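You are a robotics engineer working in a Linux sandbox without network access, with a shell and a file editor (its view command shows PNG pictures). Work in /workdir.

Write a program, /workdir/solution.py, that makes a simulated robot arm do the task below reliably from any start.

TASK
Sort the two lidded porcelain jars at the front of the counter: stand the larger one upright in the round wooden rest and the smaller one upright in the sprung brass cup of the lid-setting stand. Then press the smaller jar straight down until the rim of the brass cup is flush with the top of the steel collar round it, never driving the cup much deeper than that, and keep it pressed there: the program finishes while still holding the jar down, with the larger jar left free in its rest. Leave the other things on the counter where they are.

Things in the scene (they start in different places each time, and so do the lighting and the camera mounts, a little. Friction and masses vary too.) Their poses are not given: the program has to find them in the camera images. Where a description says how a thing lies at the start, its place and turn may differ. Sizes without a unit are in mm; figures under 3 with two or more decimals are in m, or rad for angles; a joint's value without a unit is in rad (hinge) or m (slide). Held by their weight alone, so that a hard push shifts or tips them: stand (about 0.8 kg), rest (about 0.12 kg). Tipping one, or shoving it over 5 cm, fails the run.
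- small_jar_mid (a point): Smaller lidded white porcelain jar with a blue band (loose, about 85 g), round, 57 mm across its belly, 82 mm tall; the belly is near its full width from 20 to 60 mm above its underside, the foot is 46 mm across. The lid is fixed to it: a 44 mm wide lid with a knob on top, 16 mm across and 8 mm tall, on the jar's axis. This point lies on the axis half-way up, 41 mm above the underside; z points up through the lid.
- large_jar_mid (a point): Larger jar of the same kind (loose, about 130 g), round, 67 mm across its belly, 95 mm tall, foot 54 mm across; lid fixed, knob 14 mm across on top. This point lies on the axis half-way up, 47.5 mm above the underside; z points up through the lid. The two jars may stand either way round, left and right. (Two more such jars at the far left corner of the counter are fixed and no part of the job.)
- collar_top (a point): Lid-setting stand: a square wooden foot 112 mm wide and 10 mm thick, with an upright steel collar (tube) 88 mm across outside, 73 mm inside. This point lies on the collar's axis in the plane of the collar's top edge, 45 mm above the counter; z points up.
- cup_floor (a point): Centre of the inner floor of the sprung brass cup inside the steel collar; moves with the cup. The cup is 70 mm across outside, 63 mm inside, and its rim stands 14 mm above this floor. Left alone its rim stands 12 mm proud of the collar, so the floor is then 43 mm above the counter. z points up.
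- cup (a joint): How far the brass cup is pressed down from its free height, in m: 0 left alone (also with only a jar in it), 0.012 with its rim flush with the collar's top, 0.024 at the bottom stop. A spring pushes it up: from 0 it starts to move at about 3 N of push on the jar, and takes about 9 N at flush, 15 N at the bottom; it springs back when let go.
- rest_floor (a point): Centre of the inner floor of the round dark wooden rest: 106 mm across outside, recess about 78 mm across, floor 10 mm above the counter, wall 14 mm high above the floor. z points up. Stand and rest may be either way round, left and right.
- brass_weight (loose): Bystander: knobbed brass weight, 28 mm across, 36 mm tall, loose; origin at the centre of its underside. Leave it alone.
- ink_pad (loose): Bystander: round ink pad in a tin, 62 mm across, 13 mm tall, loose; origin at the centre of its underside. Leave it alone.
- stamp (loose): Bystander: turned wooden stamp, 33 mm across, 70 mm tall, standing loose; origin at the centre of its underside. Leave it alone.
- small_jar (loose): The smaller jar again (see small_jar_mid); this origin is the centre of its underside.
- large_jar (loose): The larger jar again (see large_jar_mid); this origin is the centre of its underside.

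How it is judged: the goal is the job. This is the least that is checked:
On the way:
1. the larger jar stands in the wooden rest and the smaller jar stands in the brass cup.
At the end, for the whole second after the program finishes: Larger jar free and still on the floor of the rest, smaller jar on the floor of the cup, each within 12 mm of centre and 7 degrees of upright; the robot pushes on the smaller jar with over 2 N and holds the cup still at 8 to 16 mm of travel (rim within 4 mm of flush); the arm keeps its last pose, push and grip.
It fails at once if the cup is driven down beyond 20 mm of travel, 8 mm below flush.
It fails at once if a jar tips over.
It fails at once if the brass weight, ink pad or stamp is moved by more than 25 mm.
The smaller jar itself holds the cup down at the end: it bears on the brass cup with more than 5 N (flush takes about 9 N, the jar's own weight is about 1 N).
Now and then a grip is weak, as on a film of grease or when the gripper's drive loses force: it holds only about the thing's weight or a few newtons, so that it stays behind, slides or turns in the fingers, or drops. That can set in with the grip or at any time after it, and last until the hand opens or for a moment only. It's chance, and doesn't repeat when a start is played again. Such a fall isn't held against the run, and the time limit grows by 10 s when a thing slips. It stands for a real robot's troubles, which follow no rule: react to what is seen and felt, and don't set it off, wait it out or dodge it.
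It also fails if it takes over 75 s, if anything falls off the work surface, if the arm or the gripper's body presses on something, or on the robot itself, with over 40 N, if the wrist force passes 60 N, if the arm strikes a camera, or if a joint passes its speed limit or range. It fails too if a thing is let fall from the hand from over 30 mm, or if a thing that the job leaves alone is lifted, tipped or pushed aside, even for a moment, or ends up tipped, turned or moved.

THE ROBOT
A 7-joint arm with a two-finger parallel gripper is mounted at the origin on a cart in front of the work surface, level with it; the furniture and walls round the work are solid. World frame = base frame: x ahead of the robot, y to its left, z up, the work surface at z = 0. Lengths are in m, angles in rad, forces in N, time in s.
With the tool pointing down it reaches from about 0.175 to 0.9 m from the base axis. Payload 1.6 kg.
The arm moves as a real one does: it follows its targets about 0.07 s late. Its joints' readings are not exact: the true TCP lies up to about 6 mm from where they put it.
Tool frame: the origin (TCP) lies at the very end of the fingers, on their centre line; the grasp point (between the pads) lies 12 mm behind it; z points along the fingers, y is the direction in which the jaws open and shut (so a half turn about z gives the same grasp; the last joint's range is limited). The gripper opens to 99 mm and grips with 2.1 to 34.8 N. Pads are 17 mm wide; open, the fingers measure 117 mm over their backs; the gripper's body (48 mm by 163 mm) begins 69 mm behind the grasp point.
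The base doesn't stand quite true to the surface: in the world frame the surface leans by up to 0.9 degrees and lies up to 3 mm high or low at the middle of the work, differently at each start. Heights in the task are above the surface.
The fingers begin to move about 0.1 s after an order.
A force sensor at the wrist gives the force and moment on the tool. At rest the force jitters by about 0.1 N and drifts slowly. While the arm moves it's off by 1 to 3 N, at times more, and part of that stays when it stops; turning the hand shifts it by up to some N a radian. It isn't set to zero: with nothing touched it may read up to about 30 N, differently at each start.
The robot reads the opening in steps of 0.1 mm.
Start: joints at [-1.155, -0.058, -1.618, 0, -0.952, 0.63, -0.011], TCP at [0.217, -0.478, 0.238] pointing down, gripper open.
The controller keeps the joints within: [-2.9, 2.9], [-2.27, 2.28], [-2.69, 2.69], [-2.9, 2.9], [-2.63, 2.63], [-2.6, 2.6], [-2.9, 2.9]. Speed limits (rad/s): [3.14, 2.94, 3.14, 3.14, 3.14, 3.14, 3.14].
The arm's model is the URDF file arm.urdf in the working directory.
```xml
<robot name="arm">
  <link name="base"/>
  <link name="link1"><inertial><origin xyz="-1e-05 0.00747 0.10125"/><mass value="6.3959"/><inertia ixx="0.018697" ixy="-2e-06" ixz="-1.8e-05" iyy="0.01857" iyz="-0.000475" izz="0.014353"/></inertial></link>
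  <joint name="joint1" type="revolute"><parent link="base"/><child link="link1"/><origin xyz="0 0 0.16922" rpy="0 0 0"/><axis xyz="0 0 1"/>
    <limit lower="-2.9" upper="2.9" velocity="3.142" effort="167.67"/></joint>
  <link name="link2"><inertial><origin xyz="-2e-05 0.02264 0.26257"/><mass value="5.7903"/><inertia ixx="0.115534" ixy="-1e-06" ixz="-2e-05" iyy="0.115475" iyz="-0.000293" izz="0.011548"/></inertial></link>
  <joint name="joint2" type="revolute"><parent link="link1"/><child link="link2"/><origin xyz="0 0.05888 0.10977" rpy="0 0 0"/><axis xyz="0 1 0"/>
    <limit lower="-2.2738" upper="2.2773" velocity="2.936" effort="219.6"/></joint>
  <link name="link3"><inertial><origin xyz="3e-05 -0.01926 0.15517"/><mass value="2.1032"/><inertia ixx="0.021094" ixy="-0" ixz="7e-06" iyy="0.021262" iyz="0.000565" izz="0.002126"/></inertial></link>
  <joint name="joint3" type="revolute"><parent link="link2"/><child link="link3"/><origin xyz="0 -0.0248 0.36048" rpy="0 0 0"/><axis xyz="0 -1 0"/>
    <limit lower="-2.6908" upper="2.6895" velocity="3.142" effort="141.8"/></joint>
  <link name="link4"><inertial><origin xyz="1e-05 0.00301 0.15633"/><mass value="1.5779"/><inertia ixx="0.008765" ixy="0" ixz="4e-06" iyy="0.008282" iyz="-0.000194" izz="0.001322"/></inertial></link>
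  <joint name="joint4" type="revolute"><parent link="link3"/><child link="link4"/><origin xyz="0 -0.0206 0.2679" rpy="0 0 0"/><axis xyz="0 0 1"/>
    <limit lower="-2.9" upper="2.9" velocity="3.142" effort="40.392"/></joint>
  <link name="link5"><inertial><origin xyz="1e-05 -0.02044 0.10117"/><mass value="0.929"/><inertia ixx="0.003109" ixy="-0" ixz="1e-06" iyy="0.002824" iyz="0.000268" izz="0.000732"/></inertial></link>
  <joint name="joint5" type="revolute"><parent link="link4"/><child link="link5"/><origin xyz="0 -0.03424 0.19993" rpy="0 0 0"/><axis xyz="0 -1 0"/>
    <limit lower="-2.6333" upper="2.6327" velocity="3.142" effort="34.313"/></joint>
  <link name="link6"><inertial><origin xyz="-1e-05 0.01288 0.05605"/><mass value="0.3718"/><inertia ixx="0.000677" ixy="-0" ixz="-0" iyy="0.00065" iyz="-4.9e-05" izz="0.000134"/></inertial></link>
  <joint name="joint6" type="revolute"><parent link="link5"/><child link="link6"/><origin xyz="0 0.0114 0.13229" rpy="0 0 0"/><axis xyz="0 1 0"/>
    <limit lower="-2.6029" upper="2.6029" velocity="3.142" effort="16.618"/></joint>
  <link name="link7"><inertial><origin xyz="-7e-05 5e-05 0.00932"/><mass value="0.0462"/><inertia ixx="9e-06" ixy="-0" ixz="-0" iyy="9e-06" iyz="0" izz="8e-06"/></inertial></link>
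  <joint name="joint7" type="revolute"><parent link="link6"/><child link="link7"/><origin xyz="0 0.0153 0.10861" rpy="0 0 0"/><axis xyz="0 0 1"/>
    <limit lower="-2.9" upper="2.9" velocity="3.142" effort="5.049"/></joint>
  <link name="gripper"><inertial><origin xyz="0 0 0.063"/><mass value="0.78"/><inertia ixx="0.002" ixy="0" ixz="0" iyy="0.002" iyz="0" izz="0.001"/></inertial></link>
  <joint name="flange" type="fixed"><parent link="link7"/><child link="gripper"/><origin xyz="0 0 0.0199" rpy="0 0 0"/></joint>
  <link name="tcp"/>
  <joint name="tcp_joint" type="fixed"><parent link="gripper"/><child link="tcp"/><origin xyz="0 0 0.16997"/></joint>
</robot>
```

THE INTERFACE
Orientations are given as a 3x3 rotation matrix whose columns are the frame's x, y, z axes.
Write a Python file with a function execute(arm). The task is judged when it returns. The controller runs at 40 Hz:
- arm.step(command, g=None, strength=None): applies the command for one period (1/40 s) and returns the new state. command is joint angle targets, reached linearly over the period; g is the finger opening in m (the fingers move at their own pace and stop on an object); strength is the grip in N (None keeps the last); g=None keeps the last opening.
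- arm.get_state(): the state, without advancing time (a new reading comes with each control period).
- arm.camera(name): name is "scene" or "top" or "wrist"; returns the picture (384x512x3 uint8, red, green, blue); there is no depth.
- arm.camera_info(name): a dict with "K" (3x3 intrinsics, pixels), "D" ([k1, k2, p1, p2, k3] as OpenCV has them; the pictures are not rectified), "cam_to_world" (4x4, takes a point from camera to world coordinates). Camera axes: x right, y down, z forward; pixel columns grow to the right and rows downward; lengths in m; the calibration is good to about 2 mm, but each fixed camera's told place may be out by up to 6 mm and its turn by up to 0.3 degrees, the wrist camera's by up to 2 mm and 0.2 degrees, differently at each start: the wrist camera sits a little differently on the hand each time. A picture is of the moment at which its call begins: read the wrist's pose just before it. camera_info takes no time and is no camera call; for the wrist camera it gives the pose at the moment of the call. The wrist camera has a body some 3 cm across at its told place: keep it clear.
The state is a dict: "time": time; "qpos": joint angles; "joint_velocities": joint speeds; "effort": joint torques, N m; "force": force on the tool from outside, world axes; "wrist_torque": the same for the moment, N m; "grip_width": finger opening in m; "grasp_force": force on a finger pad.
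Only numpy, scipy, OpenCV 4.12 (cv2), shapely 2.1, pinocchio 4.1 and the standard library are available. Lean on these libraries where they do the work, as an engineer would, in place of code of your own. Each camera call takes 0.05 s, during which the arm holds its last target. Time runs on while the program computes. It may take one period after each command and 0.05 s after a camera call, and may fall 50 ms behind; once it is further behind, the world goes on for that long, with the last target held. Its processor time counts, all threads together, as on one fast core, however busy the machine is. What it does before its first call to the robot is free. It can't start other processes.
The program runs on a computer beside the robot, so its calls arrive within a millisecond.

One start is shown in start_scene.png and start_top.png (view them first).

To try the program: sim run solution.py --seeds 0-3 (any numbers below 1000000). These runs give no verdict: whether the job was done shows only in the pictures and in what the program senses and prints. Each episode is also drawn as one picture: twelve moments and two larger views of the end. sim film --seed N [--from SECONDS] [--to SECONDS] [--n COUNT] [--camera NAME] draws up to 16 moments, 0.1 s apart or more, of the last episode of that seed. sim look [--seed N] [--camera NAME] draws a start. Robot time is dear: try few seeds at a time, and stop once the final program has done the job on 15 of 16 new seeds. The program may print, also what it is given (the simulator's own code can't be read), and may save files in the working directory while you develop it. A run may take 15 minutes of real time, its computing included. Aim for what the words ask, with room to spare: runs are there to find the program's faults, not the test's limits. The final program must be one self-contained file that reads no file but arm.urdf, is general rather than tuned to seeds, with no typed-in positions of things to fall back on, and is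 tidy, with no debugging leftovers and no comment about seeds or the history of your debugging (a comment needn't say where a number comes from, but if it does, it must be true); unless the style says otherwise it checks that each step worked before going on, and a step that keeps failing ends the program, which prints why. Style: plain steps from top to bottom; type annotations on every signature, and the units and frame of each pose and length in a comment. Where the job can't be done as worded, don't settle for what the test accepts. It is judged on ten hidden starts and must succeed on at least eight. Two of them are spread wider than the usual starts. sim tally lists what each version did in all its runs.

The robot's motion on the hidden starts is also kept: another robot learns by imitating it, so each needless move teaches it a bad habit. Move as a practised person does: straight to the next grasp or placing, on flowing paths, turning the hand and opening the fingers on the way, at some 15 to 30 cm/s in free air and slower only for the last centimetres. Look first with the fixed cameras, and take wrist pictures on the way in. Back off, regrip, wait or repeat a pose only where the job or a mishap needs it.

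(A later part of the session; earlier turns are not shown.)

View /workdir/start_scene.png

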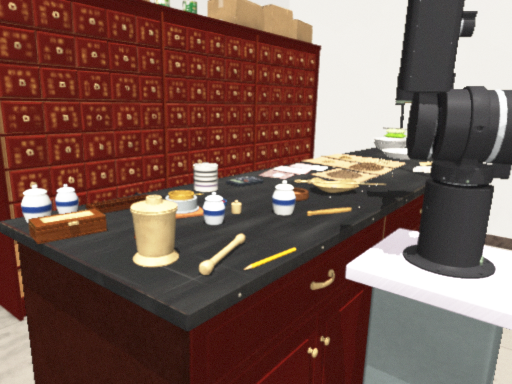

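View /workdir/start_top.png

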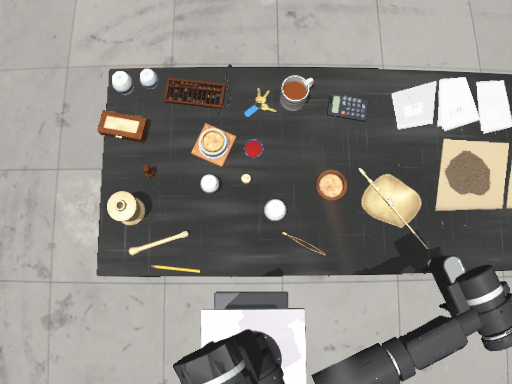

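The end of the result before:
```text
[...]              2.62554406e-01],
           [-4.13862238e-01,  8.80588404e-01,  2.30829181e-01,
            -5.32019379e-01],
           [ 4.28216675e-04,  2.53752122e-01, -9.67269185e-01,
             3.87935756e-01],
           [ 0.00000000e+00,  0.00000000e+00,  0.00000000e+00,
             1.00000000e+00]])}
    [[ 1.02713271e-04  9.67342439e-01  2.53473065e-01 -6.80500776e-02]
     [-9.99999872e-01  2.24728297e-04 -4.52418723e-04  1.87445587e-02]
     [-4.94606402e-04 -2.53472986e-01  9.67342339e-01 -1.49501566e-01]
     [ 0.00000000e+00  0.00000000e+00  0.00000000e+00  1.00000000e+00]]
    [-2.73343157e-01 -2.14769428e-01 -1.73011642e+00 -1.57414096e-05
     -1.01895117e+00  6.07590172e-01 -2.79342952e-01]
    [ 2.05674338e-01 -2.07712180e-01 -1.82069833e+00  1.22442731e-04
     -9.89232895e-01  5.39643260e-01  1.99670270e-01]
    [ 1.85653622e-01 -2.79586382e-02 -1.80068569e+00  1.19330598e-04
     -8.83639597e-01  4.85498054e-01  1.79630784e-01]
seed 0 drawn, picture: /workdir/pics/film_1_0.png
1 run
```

```bash
cd /workdir; python3 -c "
import cv2,numpy as np,pickle
L,log=pickle.load(open('d/probe.pkl','rb'))
ims=[l[2][:,:,::-1] for l in L]
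cv2.imwrite('m.png',np.vstack([np.hstack(ims[2:5]),np.hstack(ims[5:8])]))
cv2.imwrite('m2.png',np.vstack([cv2.resize(ims[0][110:260,130:400],None,fx=5,fy=5,interpolation=cv2.INTER_CUBIC),cv2.resize(ims[1][130:260,110:380],None,fx=5,fy=5,interpolation=cv2.INTER_CUBIC)]))
np.set_printoptions(precision=3,suppress=True,linewidth=200)
for q,s in log[::5]:print(s['time'],s['force'],(q-s['qpos'])*1000)
"
```

View /workdir/m.png

View /workdir/m2.png

View /workdir/pics/film_1_0.png

```text
0.175 [  6.036  11.817 -19.699] [ 0.313 -0.268 -0.249 -0.004 -0.103 -0.071 -0.213]
0.3 [  5.472  11.283 -19.36 ] [ 7.952 -6.989 -6.611  0.018 -2.883 -1.664 -4.406]
0.425 [  4.851  11.097 -18.734] [ 14.909 -12.694 -10.577   0.011  -4.474  -2.725  -8.285]
0.55 [  5.417  11.921 -21.041] [ 20.326 -14.75  -12.124  -0.     -5.668  -3.359 -11.002]
0.675 [  3.846  11.946 -19.154] [ 25.823 -15.428 -13.03   -0.008  -6.57   -3.555 -12.561]
0.8 [  4.613  11.834 -20.56 ] [ 31.353 -14.993 -12.548  -0.02   -6.833  -3.322 -12.901]
0.925 [  4.893  11.003 -20.981] [ 36.212 -12.863 -10.665  -0.029  -6.389  -2.744 -12.27 ]
1.05 [  4.971  11.929 -19.175] [ 39.927  -9.186  -7.766  -0.041  -5.284  -1.953 -11.069]
1.175 [  4.996  10.73  -19.549] [42.019 -4.492 -4.243 -0.049 -3.646 -1.065 -9.733]
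1.3 [  3.043  11.269 -20.109] [42.116  0.529 -0.557 -0.056 -1.724 -0.184 -8.639]
1.425 [  4.766  10.938 -21.413] [40.092  5.122  2.974 -0.065  0.126  1.149 -7.952]
1.55 [  4.127  12.411 -19.321] [36.097  9.235  6.834 -0.075  2.671  2.272 -7.581]
1.675 [  4.167  10.742 -19.826] [30.474 11.42   8.362 -0.082  4.096  2.681 -7.234]
1.8 [  3.442  12.02  -20.048] [23.613 11.481  8.595 -0.088  4.377  2.787 -6.545]
1.925 [  5.311  11.675 -19.631] [15.807  9.826  7.534 -0.095  3.998  2.551 -5.224]
2.05 [  5.139  11.53  -19.618] [ 7.487  6.468  4.949 -0.099  2.71   1.68  -3.134]
2.175 [  3.825  11.365 -19.769] [-0.456  1.421  1.065 -0.101  0.814  0.595 -0.5  ]
2.3 [  3.807  11.18  -19.794] [-0.82   0.442  0.5   -0.082  0.503  0.166  0.038]
2.475 [  3.691  10.631 -20.01 ] [ 4.635 -0.919 -1.614 -0.063 -0.029 -0.908  4.35 ]
2.6 [  3.784   9.666 -19.597] [18.042 -4.913 -8.108 -0.041 -1.499 -3.589 14.703]
2.725 [  4.639  11.288 -20.94 ] [26.111 -5.466 -9.577 -0.042 -1.708 -4.969 23.704]
2.85 [  4.451   9.715 -18.918] [31.963 -3.502 -9.461 -0.027 -0.918 -5.718 30.532]
2.975 [  4.526  10.443 -19.446] [35.326 -0.214 -7.908 -0.014  1.022 -5.728 34.619]
3.1 [  4.895  12.132 -19.212] [35.556  3.543 -5.185  0.     3.158 -5.234 35.616]
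3.225 [  3.899   9.733 -19.405] [32.517  7.297 -2.329  0.015  4.208 -4.35  33.406]
3.35 [  3.586   9.846 -19.602] [26.412  8.656 -0.067  0.025  4.527 -3.275 28.131]
3.475 [  4.031  11.608 -20.215] [17.616  7.401  1.179  0.032  3.833 -2.168 20.121]
3.6 [  3.49   11.646 -20.724] [ 6.581  3.748  2.033  0.028  2.097 -1.06   9.483]
3.725 [  3.71   11.142 -19.891] [-1.38  -0.146  0.968  0.046  0.296 -0.211  0.645]
3.85 [  4.126  10.859 -19.7  ] [-0.34   0.122  0.331  0.059  0.206 -0.134 -0.048]
4.025 [  3.264  11.389 -19.114] [-0.83  10.996  0.111  0.056  5.482 -3.191 -1.592]
4.15 [  4.03   10.168 -19.402] [-2.021 21.61   0.473  0.057 10.172 -5.665 -2.355]
4.275 [  4.28   10.675 -18.801] [-2.255 22.208  2.264  0.056 12.335 -6.44  -2.654]
4.4 [  3.171  11.436 -19.688] [-1.865 18.773  3.613  0.054 11.699 -5.674 -2.473]
4.525 [  4.616  11.792 -20.416] [-1.028 10.896  3.322  0.055  8.12  -3.68  -1.788]
4.65 [  4.596  10.954 -20.403] [ 0.094 -1.522  1.074  0.054  2.005 -0.861 -0.599]
4.775 [  3.651  10.652 -19.799] [ 0.384 -3.306  0.068  0.054 -0.004 -0.022 -0.086]
```

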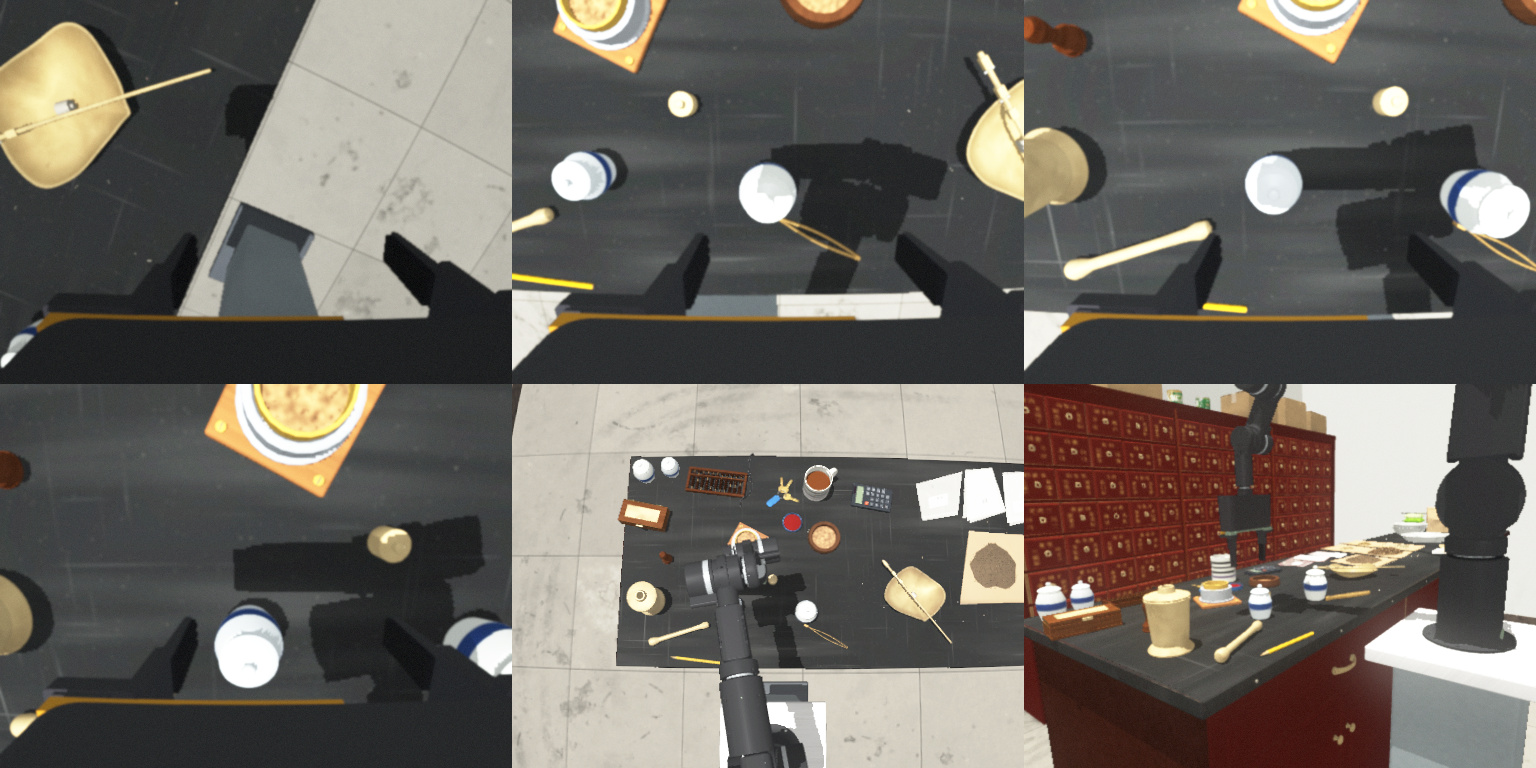

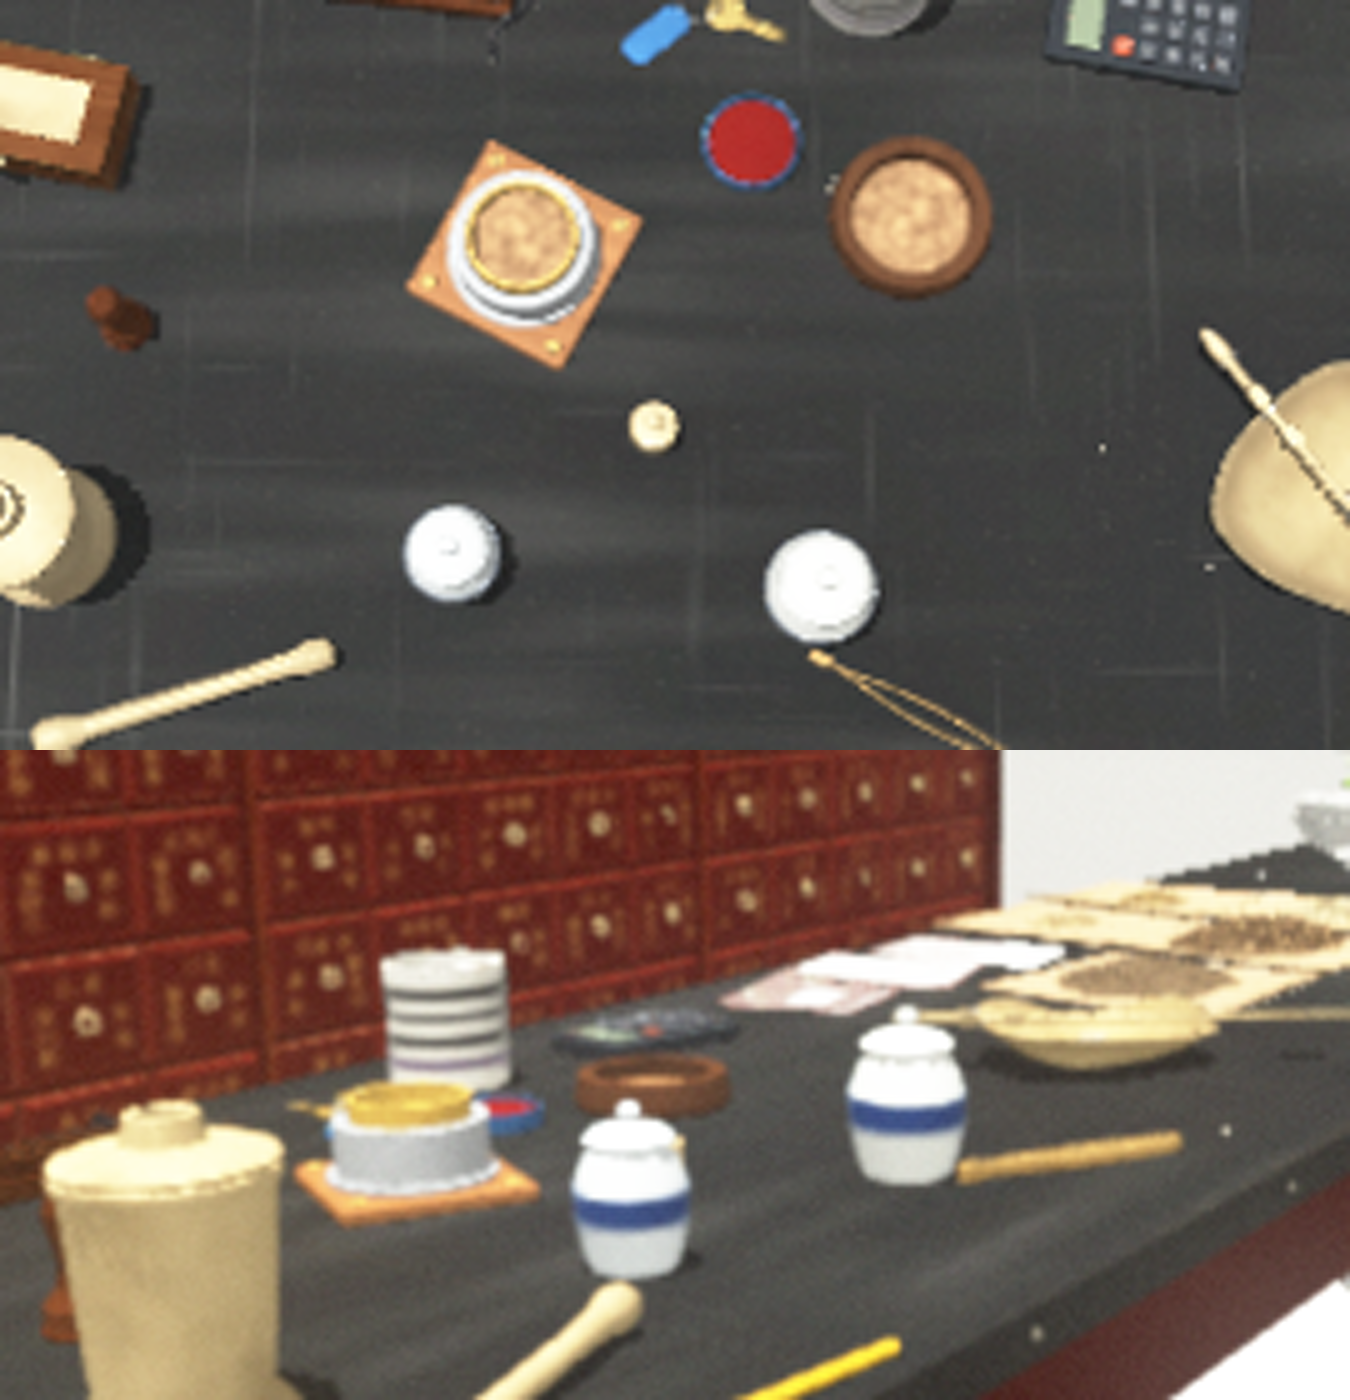

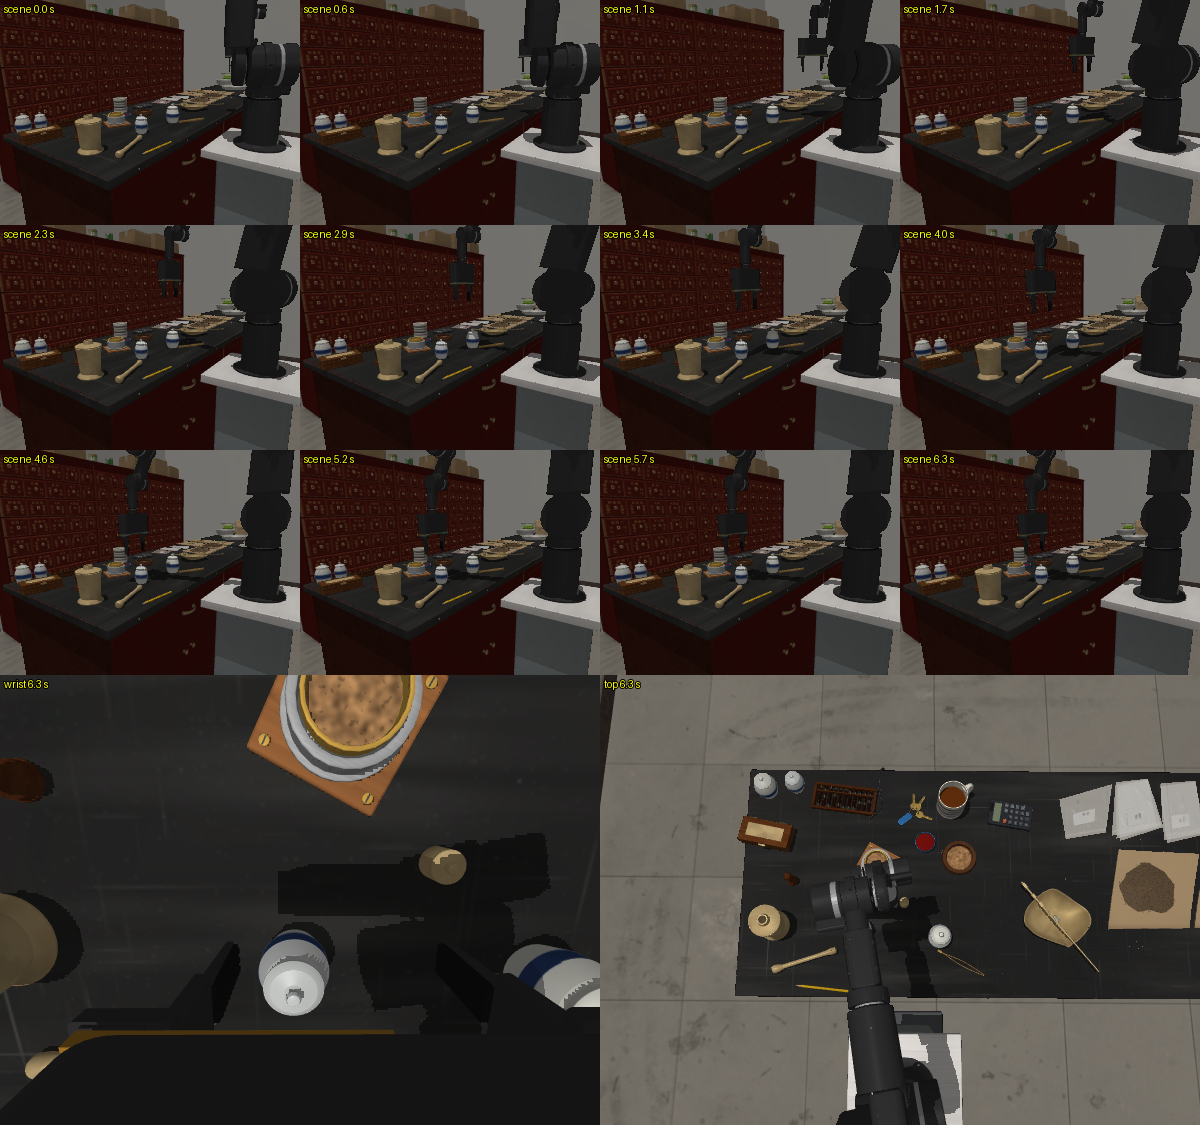

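```bash
cd /workdir; for s in $(seq 6 41); do sim look --seed $s --camera top >/dev/null; done; python3 -c "
import cv2,numpy as np
ims=[cv2.imread(f'pics/look_{i}.png')[60:290,90:430] for i in range(7,43)]
cv2.imwrite('m.png',np.vstack([np.hstack(ims[i:i+6]) for i in range(0,36,6)]))
import pickle
L,log=pickle.load(open('d/probe.pkl','rb'))
z=lambda im:cv2.resize(im[:,:,::-1],None,fx=4,fy=4,interpolation=cv2.INTER_NEAREST)
cv2.imwrite('m2.png',np.vstack([np.hstack([z(L[4][2][130:260,390:512]),z(L[3][2][110:240,10:132]),z(L[5][2][190:320,190:312])]),np.hstack([z(L[5][2][0:120,200:400]),z(L[3][2][0:120,230:396])])]))
"
```

View /workdir/m.png

View /workdir/m2.png

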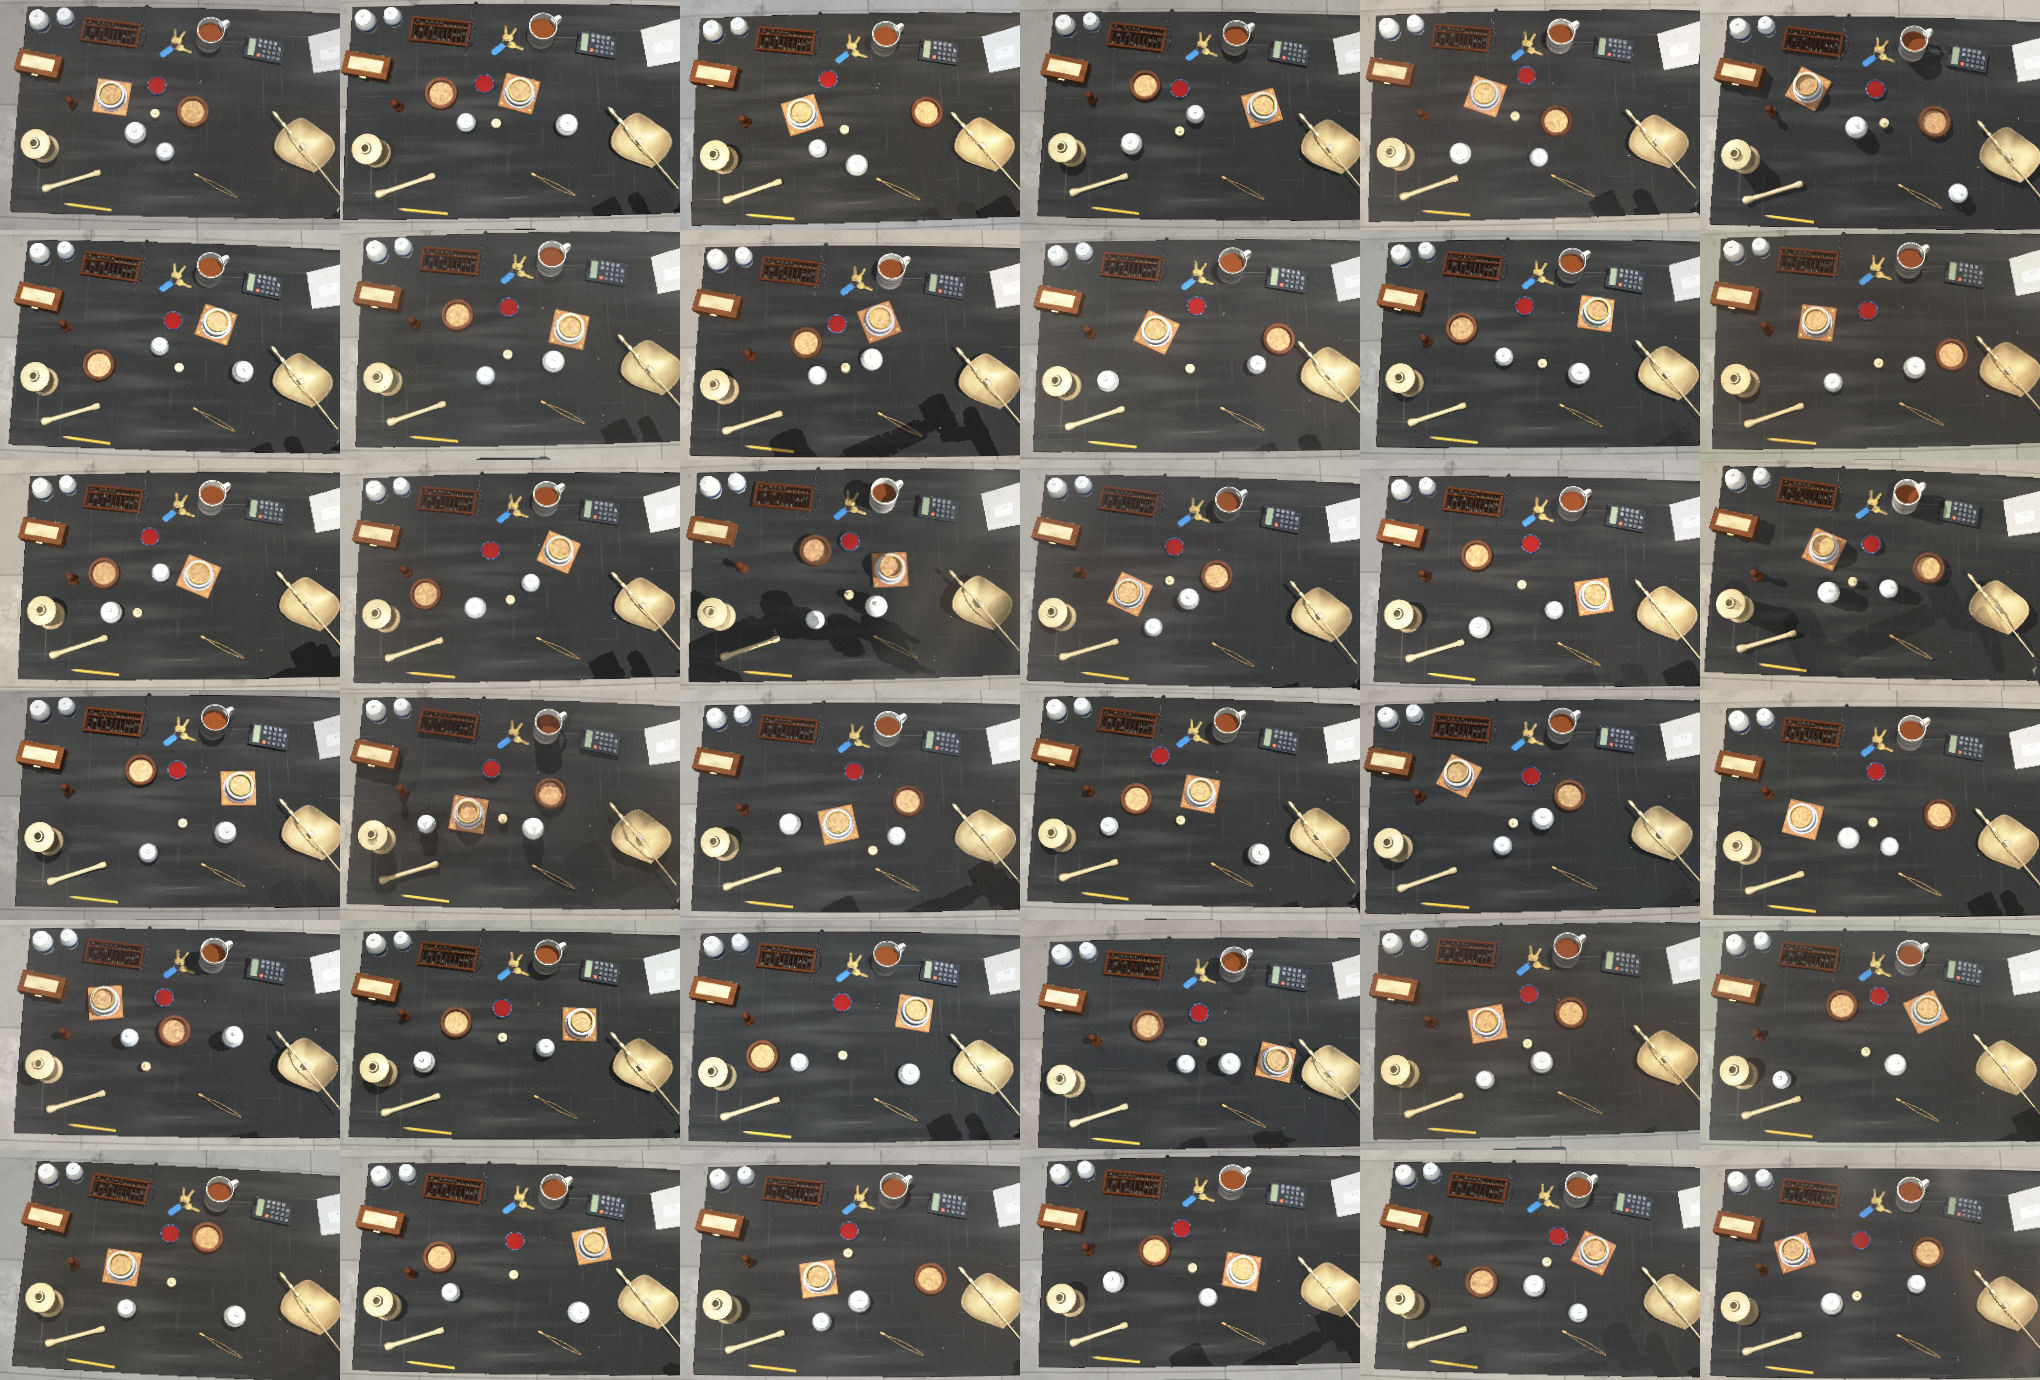

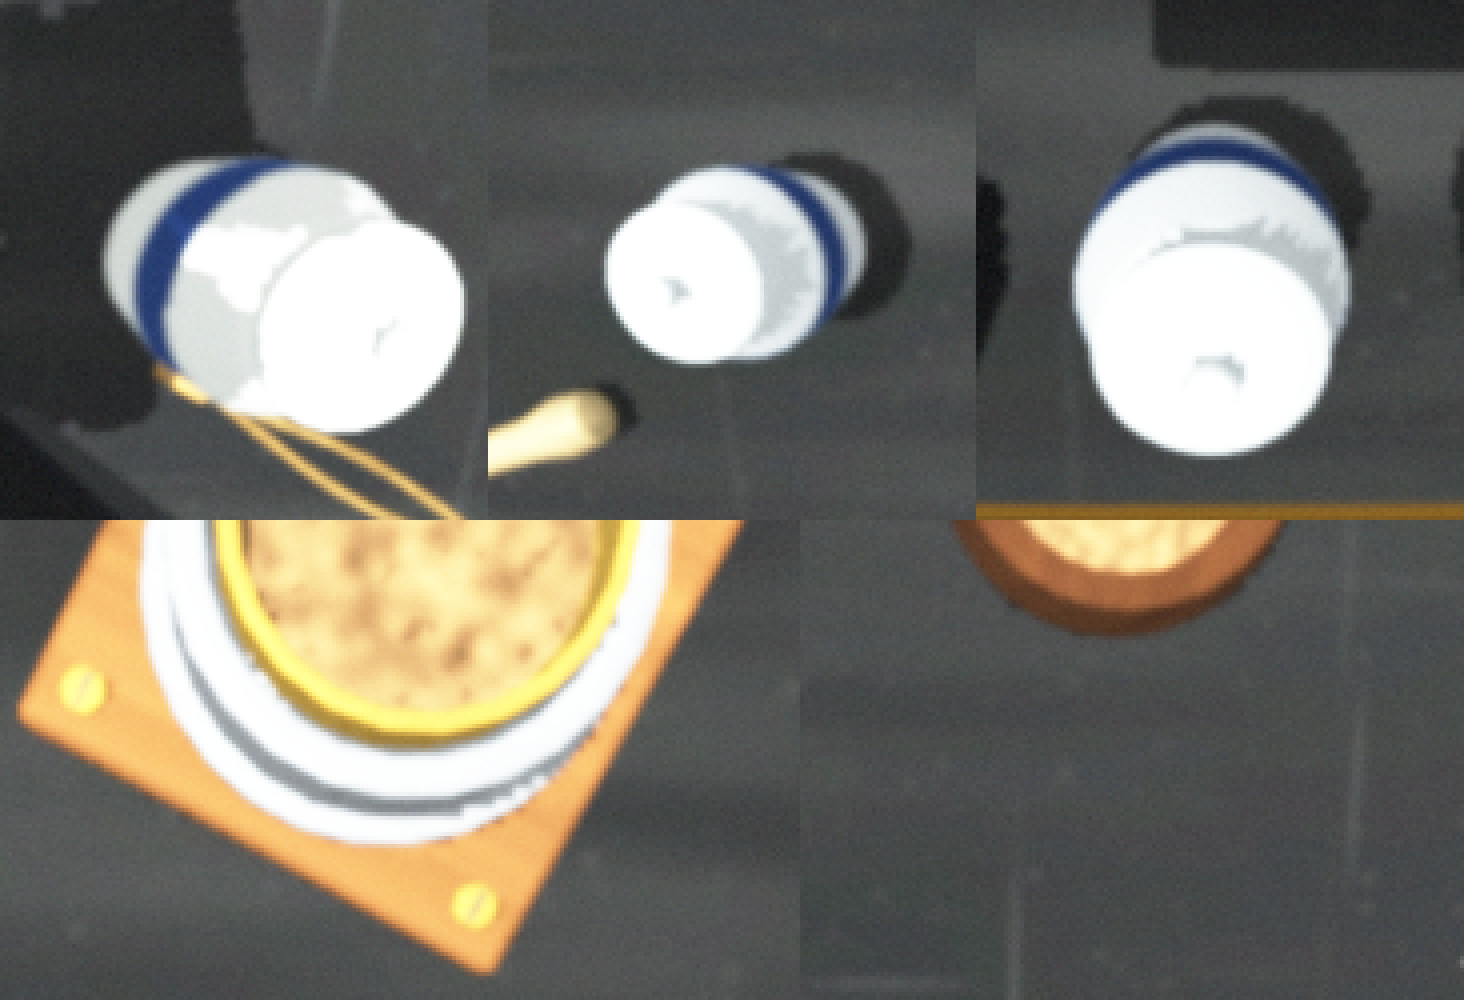

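```bash
cd /workdir; cat > vis.py <<'E'
from dataclasses import dataclass
from typing import Any, Callable
import cv2
import numpy as np
Array = np.ndarray

def warmth(image: Array) -> Array:
    """0 on grey, white and black; 1 on wood, cork and brass."""
    red, blue = image[..., 0], image[..., 2]
    return np.clip(((red - blue) / (red + blue + 20) - 0.04) / 0.14, 0, 1)

def glaze(image: Array) -> Array:
    """1 on white or blue porcelain; near 0 on the counter and on warm colours."""
    red, blue = image[..., 0], image[..., 2]
    return np.clip((blue + 1.5 * (blue - red) - 50) / 130, 0, 1)

@dataclass(frozen=True)
class Shape:
    name: str
    profile: Array
    colour: Callable[[Array], Array]

JAR = np.array([(0,23),(10,25.6),(20,27.4),(30,28.3),(38,28.5),(46,28),(54,26.3),(60,23.5),(66,22),(69,22),(74,12),(80,6)])/1000
SMALL = Shape('small', JAR, glaze)
LARGE = Shape('large', JAR*[95/82,67/57], glaze)
REST = Shape('rest', np.array([(0,.053),(.024,.053)]), warmth)
CUP = Shape('cup', np.array([(.046,.035),(.057,.035)]), warmth)

class View:
    def __init__(self, image, info):
        self.K, self.D = np.array(info['K']), np.array(info['D'])
        self.to_camera = np.linalg.inv(info['cam_to_world'])
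        self.eye=np.array(info['cam_to_world'])[:3,3]
        image=image.astype(np.float32)
        tint=np.median((image[::8,::8]+5)/(image[::8,::8,1:2]+5),axis=(0,1))
        self.image = image/tint
    def project(self, points):
        p = points @ self.to_camera[:3,:3].T + self.to_camera[:3,3]
        u = p[...,:2]/p[...,2:]
        r2=np.minimum((u*u).sum(-1,keepdims=True),2)
        return u*(1+self.D[0]*r2+self.D[1]*r2*r2)*self.K[[0,1],[0,1]]+self.K[:2,2]
    def sample(self, px):
        return cv2.remap(self.image, px.astype(np.float32), None, cv2.INTER_LINEAR, borderMode=cv2.BORDER_CONSTANT, borderValue=(np.nan,)*3)

ANG=np.linspace(0,2*np.pi,72,endpoint=False)
CIRCLE=np.c_[np.cos(ANG),np.sin(ANG)]
def surface(shape):
    a=np.linspace(0,2*np.pi,144,endpoint=False)
    return np.concatenate([np.c_[r*np.cos(a),r*np.sin(a),np.full(len(a),h)] for h,r in shape.profile])

def fit(view, shape, guess, reach=.02, zs=.005):
    pts=surface(shape); base=np.array(guess,float)
    for rnd in range(3):
        rim=pts[np.argmax(view.project(base+pts)@CIRCLE.T,axis=0)]
        px=view.project(base+rim)
        jac=np.stack([((view.project(base+rim+e*1e-4)-px)*CIRCLE).sum(1)/1e-4 for e in np.eye(3)],1)
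        scale=np.linalg.norm(jac[:,:2],axis=1).mean()
        n=int(reach*scale*1.5+4) if rnd==0 else 5 if rnd==1 else 3
        off=np.arange(-2*n,2*n+1)/2
        line=shape.colour(view.sample(px[:,None]+off[:,None]*CIRCLE[:,None]))
        edge=line[:,:-4]-line[:,4:]; off=off[2:-2]
        seen=np.isfinite(edge[:,len(off)//2-1:len(off)//2+2]).all(1)
        edge=np.clip(np.nan_to_num(edge),0,None)
        if rnd==0:
            g=np.linspace(-reach,reach,31)
            sh=np.stack(np.meshgrid(g,g),-1).reshape(-1,2)
            idx=np.clip(np.rint((sh@jac[:,:2].T-off[0])*2).astype(int),0,len(off)-1)
            wide=cv2.blur(edge,(7,1))
            base[:2]+=sh[wide[np.arange(len(rim)),idx].sum(1).argmax()]
            continue
        peak=edge.argmax(1); strength=edge.max(1)
        w=edge*(np.abs(np.arange(len(off))-peak[:,None])<=3)
        found=(w*off).sum(1)/(w.sum(1)+1e-9)
        ok=seen&(strength>.2)
        d=np.zeros(3)
        for soft in (3,1.5,1,.7,.7):
            w=ok/(1+((found-jac@d)/soft)**2)
            A=jac.T*w@jac+np.diag([1/.02**2,1/.02**2,(2/zs)**2])
            d=np.linalg.solve(A,jac.T*w@found+[0,0,(2/zs)**2*(guess[2]-base[2])])
        base+=d
    res=found-jac@d
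    good=ok&(np.abs(res)<1)
    return base, good.sum()/72, seen.mean(), px+found[:,None]*CIRCLE, good, res

CELL=.003
GRID=np.stack(np.meshgrid(np.arange(.2,.9,CELL),np.arange(-.55,.55,CELL),indexing='ij'),-1)
def plan_view(view,h):
    return np.nan_to_num(view.sample(view.project(np.dstack([GRID,np.full(GRID.shape[:2],h)]))))
def ring(im,a,b):
    n=int(b/CELL)+1;r=np.hypot(*np.mgrid[-n:n+1,-n:n+1])*CELL
    k=((r>=a)&(r<=b)).astype(np.float32)
    return cv2.filter2D(im,-1,k/k.sum())
def survey(view):
    p=plan_view(view,.05); warm=warmth(p); white=glaze(p); bright=p.max(2)
    jar=ring(white,0,.026)-ring(white,.040,.048)
    stand=ring(warm,0,.031)+ring(white,.037,.043)-ring(warm,.037,.043)+ring(warm,.054,.062)
    p=plan_view(view,.02); w=warmth(p); v=p[...,1]/255
    rest=np.minimum(ring(w,0,.035),ring(w,.041,.051))-ring(w,.057,.064)+ring(v,0,.033)-ring(v,.042,.051)
    out=[]
    for s,n in((jar,5),(stand,2),(rest,2)):
        s=s.copy();o=[]
        for k in range(n):
            i=np.unravel_index(s.argmax(),s.shape);o.append((GRID[i],float(s[i])))
            s[np.linalg.norm(GRID-GRID[i],axis=2)<.055]=-9
        out.append(o)
    return out
E
cat > t1.py <<'E'
from vis import *
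import pickle,time
np.set_printoptions(precision=4,suppress=True,linewidth=200)
L,log=pickle.load(open('d/probe.pkl','rb'))
for i in range(1,43):
    v=View(cv2.imread(f'pics/look_{i}.png')[:,:,::-1],L[0][1])
    t=time.time();j,s,r=survey(v);t=time.time()-t
    jj=sorted([a for a in j if a[1]>.5],key=lambda a:np.linalg.norm(a[0]))[:2]
    f=[[round(fit(v,S,[*a[0],0],.01,.001)[1],2).item() for S in(SMALL,LARGE)] for a in jj]
    print(i-1,round(t,3),[(round(a[0][0],2).item(),round(a[1],2)) for a in j],f,'S',[round(a[1],2) for a in s],round(fit(v,CUP,[*s[0][0],0],.01,.001)[1],2),'R',[round(a[1],2) for a in r],round(fit(v,REST,[*r[0][0],0],.01,.001)[1],2))
v=View(L[0][2],L[0][1]);j,s,r=survey(v);print(j,s,r)
jj=sorted([a for a in j if a[1]>.5],key=lambda a:-a[0][1]+9*(a[0][0]>.7))[:2]
for S,g in((SMALL,jj[0][0]),(LARGE,jj[1][0]),(CUP,s[0][0]),(REST,r[0][0])):
    for k in(0,1,3,4,5):
        v=View(L[k][2],L[k][1]);t=time.time();o=fit(v,S,[*g,0]);print(S.name,k,o[:3],time.time()-t)
        if S.name in('small','large') and k>2:print(np.round(o[5][::2],1))
E
python3 t1.py
```

```text
0 0.087 [(0.43, 0.83), (0.45, 0.76), (0.9, 0.67), (0.87, 0.53), (0.73, 0.53)] [[0.4, 1.0], [1.0, 0.24]] S [2.57, 1.78] 1.0 R [1.43, 0.78] 1.0
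1 0.087 [(0.55, 0.86), (0.59, 0.86), (0.9, 0.76), (0.8, 0.53), (0.9, 0.49)] [[0.42, 1.0], [1.0, 0.17]] S [2.45, 1.29] 1.0 R [1.53, 0.83] 1.0
2 0.083 [(0.45, 0.88), (0.6, 0.84), (0.9, 0.71), (0.9, 0.64), (0.74, 0.53)] [[1.0, 0.21], [0.31, 1.0]] S [2.52, 1.79] 1.0 R [1.48, 0.8] 0.96
3 0.085 [(0.52, 0.81), (0.9, 0.77), (0.5, 0.76), (0.51, 0.58), (0.9, 0.57)] [[1.0, 0.06], [0.46, 1.0]] S [2.49, 1.75] 1.0 R [1.39, 0.77] 1.0
4 0.08 [(0.53, 0.89), (0.55, 0.87), (0.86, 0.73), (0.87, 0.7), (0.76, 0.52)] [[1.0, 0.04], [0.47, 1.0]] S [2.48, 1.46] 1.0 R [1.46, 0.84] 1.0
5 0.08 [(0.46, 0.89), (0.6, 0.86), (0.88, 0.66), (0.87, 0.63), (0.5, 0.58)] [[0.01, 1.0], [1.0, 0.39]] S [2.4, 1.43] 1.0 R [1.56, 0.84] 0.96
6 0.077 [(0.53, 0.82), (0.48, 0.8), (0.9, 0.73), (0.9, 0.62), (0.76, 0.51)] [[1.0, 0.36], [0.03, 1.0]] S [2.46, 1.7] 1.0 R [1.39, 0.77] 1.0
7 0.082 [(0.56, 0.87), (0.57, 0.8), (0.9, 0.76), (0.7, 0.68), (0.83, 0.6)] [[0.46, 1.0], [1.0, 0.22]] S [2.53, 1.38] 1.0 R [1.45, 0.81] 1.0
8 0.08 [(0.44, 0.95), (0.48, 0.91), (0.88, 0.69), (0.87, 0.64), (0.77, 0.55)] [[0.07, 1.0], [1.0, 0.38]] S [2.54, 1.41] 1.0 R [1.56, 0.87] 1.0
9 0.085 [(0.5, 0.9), (0.59, 0.85), (0.9, 0.79), (0.89, 0.58), (0.78, 0.52)] [[0.17, 1.0], [1.0, 0.43]] S [2.45, 1.51] 1.0 R [1.56, 0.83] 0.97
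10 0.082 [(0.46, 0.79), (0.47, 0.78), (0.9, 0.66), (0.89, 0.59), (0.52, 0.58)] [[1.0, 0.01], [0.38, 1.0]] S [2.46, 1.84] 1.0 R [1.52, 0.76] 0.58
11 0.08 [(0.35, 0.9), (0.55, 0.86), (0.88, 0.6), (0.86, 0.54), (0.76, 0.51)] [[1.0, 0.12], [0.44, 1.0]] S [2.38, 1.63] 1.0 R [1.4, 0.81] 1.0
12 0.08 [(0.5, 0.85), (0.9, 0.8), (0.58, 0.77), (0.9, 0.63), (0.48, 0.6)] [[0.0, 1.0], [1.0, 0.4]] S [2.42, 1.62] 1.0 R [1.5, 0.79] 0.72
13 0.081 [(0.54, 0.81), (0.49, 0.74), (0.9, 0.59), (0.9, 0.58), (0.52, 0.58)] [[1.0, 0.22], [0.44, 1.0]] S [2.52, 1.39] 1.0 R [1.45, 0.77] 1.0
14 0.08 [(0.54, 0.85), (0.49, 0.79), (0.88, 0.62), (0.86, 0.59), (0.49, 0.57)] [[1.0, 0.03], [0.42, 1.0]] S [2.44, 1.77] 1.0 R [1.52, 0.78] 1.0
15 0.081 [(0.53, 0.83), (0.47, 0.77), (0.9, 0.69), (0.5, 0.63), (0.9, 0.59)] [[0.43, 1.0], [1.0, 0.03]] S [2.56, 1.56] 1.0 R [1.47, 0.74] 1.0
16 0.081 [(0.5, 0.91), (0.55, 0.85), (0.9, 0.82), (0.9, 0.58), (0.89, 0.57)] [[0.14, 1.0], [1.0, 0.43]] S [2.42, 1.58] 1.0 R [1.45, 0.85] 0.9
17 0.082 [(0.52, 0.91), (0.47, 0.84), (0.9, 0.67), (0.8, 0.54), (0.9, 0.53)] [[1.0, 0.03], [0.44, 1.0]] S [2.44, 1.31] 1.0 R [1.46, 0.82] 1.0
18 0.081 [(0.47, 0.81), (0.59, 0.74), (0.88, 0.59), (0.86, 0.56), (0.9, 0.54)] [[0.25, 1.0], [1.0, 0.08]] S [2.59, 1.81] 1.0 R [1.39, 0.77] 0.56
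19 0.082 [(0.56, 0.8), (0.48, 0.76), (0.51, 0.58), (0.88, 0.57), (0.86, 0.56)] [[0.21, 1.0], [1.0, 0.42]] S [2.49, 1.71] 1.0 R [1.43, 0.75] 0.79
20 0.084 [(0.45, 0.93), (0.49, 0.92), (0.9, 0.74), (0.9, 0.65), (0.87, 0.55)] [[1.0, 0.38], [0.42, 1.0]] S [2.53, 1.89] 1.0 R [1.39, 0.82] 1.0
21 0.088 [(0.51, 0.84), (0.43, 0.77), (0.9, 0.61), (0.2, 0.57), (0.76, 0.5)] [[1.0, 0.42], [0.03, 1.0]] S [2.57, 1.61] 1.0 R [1.47, 0.75] 0.71
22 0.085 [(0.48, 0.86), (0.42, 0.85), (0.88, 0.64), (0.86, 0.6), (0.48, 0.59)] [[0.25, 1.0], [1.0, 0.43]] S [2.61, 1.58] 1.0 R [1.52, 0.79] 0.99
23 0.087 [(0.54, 0.87), (0.53, 0.85), (0.9, 0.76), (0.9, 0.6), (0.9, 0.57)] [[1.0, 0.07], [0.46, 1.0]] S [2.45, 1.86] 1.0 R [1.45, 0.79] 0.76
24 0.085 [(0.51, 0.86), (0.44, 0.79), (0.9, 0.72), (0.51, 0.62), (0.75, 0.6)] [[1.0, 0.19], [0.15, 1.0]] S [2.38, 1.3] 1.0 R [1.47, 0.78] 1.0
25 0.087 [(0.53, 0.91), (0.51, 0.85), (0.9, 0.68), (0.9, 0.6), (0.9, 0.6)] [[0.42, 1.0], [1.0, 0.43]] S [2.58, 1.78] 1.0 R [1.36, 0.79] 0.75
26 0.082 [(0.52, 0.83), (0.49, 0.83), (0.9, 0.6), (0.86, 0.57), (0.5, 0.52)] [[1.0, 0.01], [0.18, 1.0]] S [2.61, 1.71] 1.0 R [1.51, 0.81] 0.85
27 0.081 [(0.44, 0.89), (0.52, 0.86), (0.9, 0.8), (0.29, 0.67), (0.9, 0.61)] [[0.25, 1.0], [1.0, 0.43]] S [2.56, 1.7] 1.0 R [1.52, 0.84] 0.96
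28 0.085 [(0.55, 0.88), (0.46, 0.84), (0.9, 0.71), (0.9, 0.64), (0.87, 0.54)] [[1.0, 0.01], [0.4, 1.0]] S [2.4, 1.68] 1.0 R [1.44, 0.82] 1.0
29 0.087 [(0.46, 0.84), (0.49, 0.8), (0.87, 0.63), (0.85, 0.62), (0.77, 0.48)] [[1.0, 0.0], [0.4, 1.0]] S [2.55, 1.77] 1.0 R [1.53, 0.78] 0.92
30 0.084 [(0.58, 0.86), (0.58, 0.82), (0.9, 0.68), (0.9, 0.64), (0.9, 0.64)] [[1.0, 0.42], [0.18, 1.0]] S [2.33, 1.72] 1.0 R [1.43, 0.78] 0.93
31 0.089 [(0.51, 0.89), (0.55, 0.87), (0.9, 0.75), (0.9, 0.66), (0.5, 0.58)] [[1.0, 0.43], [0.24, 1.0]] S [2.44, 1.5] 1.0 R [1.55, 0.85] 0.93
32 0.087 [(0.47, 0.81), (0.5, 0.74), (0.9, 0.7), (0.74, 0.59), (0.73, 0.57)] [[0.38, 1.0], [1.0, 0.01]] S [2.4, 1.58] 1.0 R [1.49, 0.77] 1.0
33 0.084 [(0.5, 0.86), (0.5, 0.82), (0.86, 0.67), (0.85, 0.61), (0.71, 0.58)] [[1.0, 0.07], [0.47, 1.0]] S [2.55, 1.69] 1.0 R [1.45, 0.76] 0.85
34 0.077 [(0.51, 0.93), (0.45, 0.86), (0.9, 0.64), (0.9, 0.63), (0.8, 0.54)] [[1.0, 0.4], [0.36, 1.0]] S [2.57, 1.22] 1.0 R [1.45, 0.82] 1.0
35 0.082 [(0.45, 0.82), (0.49, 0.82), (0.9, 0.71), (0.9, 0.56), (0.78, 0.52)] [[0.43, 1.0], [1.0, 0.4]] S [2.44, 1.62] 1.0 R [1.47, 0.78] 1.0
36 0.081 [(0.43, 0.92), (0.45, 0.9), (0.9, 0.82), (0.2, 0.67), (0.9, 0.64)] [[1.0, 0.42], [0.25, 1.0]] S [2.54, 1.49] 1.0 R [1.45, 0.84] 1.0
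37 0.083 [(0.45, 0.86), (0.5, 0.82), (0.9, 0.72), (0.73, 0.56), (0.87, 0.54)] [[0.28, 1.0], [1.0, 0.26]] S [2.32, 1.58] 1.0 R [1.52, 0.79] 1.0
38 0.079 [(0.48, 0.84), (0.41, 0.76), (0.88, 0.57), (0.72, 0.53), (0.87, 0.51)] [[1.0, 0.07], [0.44, 1.0]] S [2.6, 1.57] 1.0 R [1.47, 0.79] 1.0
39 0.079 [(0.53, 0.89), (0.49, 0.89), (0.9, 0.84), (0.88, 0.56), (0.79, 0.52)] [[1.0, 0.04], [0.11, 1.0]] S [2.58, 1.44] 1.0 R [1.58, 0.83] 1.0
40 0.08 [(0.52, 0.8), (0.44, 0.79), (0.9, 0.74), (0.73, 0.55), (0.48, 0.52)] [[1.0, 0.06], [0.39, 1.0]] S [2.49, 1.64] 1.0 R [1.44, 0.78] 0.99
41 0.082 [(0.53, 0.8), (0.47, 0.76), (0.87, 0.59), (0.85, 0.56), (0.76, 0.49)] [[0.42, 1.0], [1.0, 0.03]] S [2.48, 1.74] 1.0 R [1.43, 0.77] 0.67
[(array([ 0.428, -0.094]), 0.8322089314460754), (array([0.446, 0.128]), 0.7619587182998657), (array([0.899, 0.332]), 0.672532320022583), (array([0.869, 0.422]), 0.5338277816772461), (array([0.731, 0.392]), 0.5331875085830688)] [(array([0.641, 0.086]), 2.568869113922119), (array([ 0.845, -0.142]), 1.7766242027282715)] [(array([ 0.662, -0.16 ]), 1.4330248832702637), (array([0.731, 0.386]), 0.7776820659637451)]
small 0 (array([0.4466, 0.1267, 0.001 ]), np.float64(1.0), np.float64(1.0)) 0.003618955612182617
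small 1 (array([0.4328, 0.1259, 0.0045]), np.float64(0.9861111111111112), np.float64(1.0)) 0.002635478973388672
small 3 (array([0.4436, 0.1232, 0.0024]), np.float64(0.8611111111111112), np.float64(1.0)) 0.0028061866760253906
[-0.2 -0.1 -0.1 -0.  -0.1  0.5  1.1  1.4  0.9  1.   0.6  0.4  0.2  0.1 -0.2 -0.3 -0.3 -0.3 -0.3 -0.1  0.2  0.3  0.5 -0.2  1.   1.3  1.3  0.8  0.1  0.2  0.1  0.1 -0.  -0.  -0.1 -0.1]
small 4 (array([0.4487, 0.124 , 0.0126]), np.float64(1.0), np.float64(1.0)) 0.002526998519897461
[ 0.6  0.4  0.2  0.3  0.1 -0.   0.8  0.7  0.6  0.4  0.4  0.3  0.4  0.4  0.   0.2  0.3  0.4  0.5  0.7  0.6  0.6  0.4  0.4  0.3  0.2  0.1  0.1  0.3  0.4  0.5  0.6  0.5  0.5  0.6  0.6]
small 5 (array([0.4451, 0.1232, 0.0032]), np.float64(0.8611111111111112), np.float64(1.0)) 0.0026268959045410156
[ 1.2  0.7 -0.2  1.   0.5  0.3 -0.1 -0.2 -0.3 -0.5 -0.5 -0.2 -0.4  0.1  0.4  0.5  0.7  0.8  1.2  1.4  1.2  0.8  0.5 -0.3  0.1 -0.  -0.3 -0.3 -0.4 -0.1 -0.4 -0.1 -0.1  0.6  0.8  0.9]
large 0 (array([ 0.4258, -0.0968,  0.0011]), np.float64(1.0), np.float64(1.0)) 0.002605438232421875
large 1 (array([ 0.4104, -0.0912,  0.0033]), np.float64(0.9583333333333334), np.float64(1.0)) 0.0025014877319335938
large 3 (array([ 0.4273, -0.1018,  0.0071]), np.float64(1.0), np.float64(1.0)) 0.0027480125427246094
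[ 0.5  0.4  0.3  0.   0.2  0.2 -0.2  0.4  0.2  0.3  0.3  0.3  0.3  0.2 -0.3 -0.   0.1  0.3  0.4  0.7  0.5  0.6  0.5  0.6  0.1 -0.  -0.  -0.   0.1  0.3  0.2  0.4  0.2  0.4  0.2  0.2]
large 4 (array([ 0.4279, -0.1029, -0.0013]), np.float64(0.9027777777777778), np.float64(1.0)) 0.002620697021484375
[-0.4 -0.5 -0.5 -0.5 -0.5 -0.2 -0.   0.3  0.6  1.  -1.   0.7  0.4  0.   0.1  0.2  0.  -0.2 -0.  -0.4 -0.4 -0.3 -0.3 -0.1 -0.   0.   0.1  0.1  0.8  1.1  0.9 -1.3  0.7  0.2  0.1 -0.2]
large 5 (array([ 0.4265, -0.104 ,  0.0002]), np.float64(0.3194444444444444), np.float64(0.5277777777777778)) 0.002745389938354492
[-0.2 -0.2 -0.1 -0.1 -0.1 -0.1 -0.1 -0.1 -0.1 -0.1 -0.  -0.   0.5  0.  -2.   0.   0.5  0.  -0.3  0.1  0.  -0.  -0.  -0.  -0.1  0.2  0.3 -0.1 -0.2  0.4 -0.1 -0.1 -0.1 -0.1 -0.1 -0.1]
cup 0 (array([ 0.6413,  0.0852, -0.0006]), np.float64(1.0), np.float64(1.0)) 0.0018291473388671875
cup 1 (array([ 0.6373,  0.0798, -0.0002]), np.float64(0.8055555555555556), np.float64(1.0)) 0.0016505718231201172
cup 3 (array([0.6404, 0.0836, 0.0009]), np.float64(0.4722222222222222), np.float64(0.4722222222222222)) 0.0019004344940185547
cup 4 (array([0.6435, 0.0855, 0.0001]), np.float64(0.2361111111111111), np.float64(0.2361111111111111)) 0.0018925666809082031
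cup 5 (array([0.6421, 0.0852, 0.0023]), np.float64(0.4861111111111111), np.float64(0.4861111111111111)) 0.0020503997802734375
rest 0 (array([ 0.6663, -0.1607, -0.0018]), np.float64(1.0), np.float64(1.0)) 0.0016977787017822266
rest 1 (array([ 0.6737, -0.1851, -0.0055]), np.float64(0.4722222222222222), np.float64(1.0)) 0.0019288063049316406
rest 3 (array([ 0.6701, -0.1638,  0.0003]), np.float64(0.3472222222222222), np.float64(0.3472222222222222)) 0.001840353012084961
rest 4 (array([ 0.6734, -0.1652, -0.    ]), np.float64(0.16666666666666666), np.float64(0.16666666666666666)) 0.0018377304077148438
rest 5 (array([ 0.642, -0.18 ,  0.   ]), np.float64(0.0), np.float64(0.0)) 0.0021941661834716797
```

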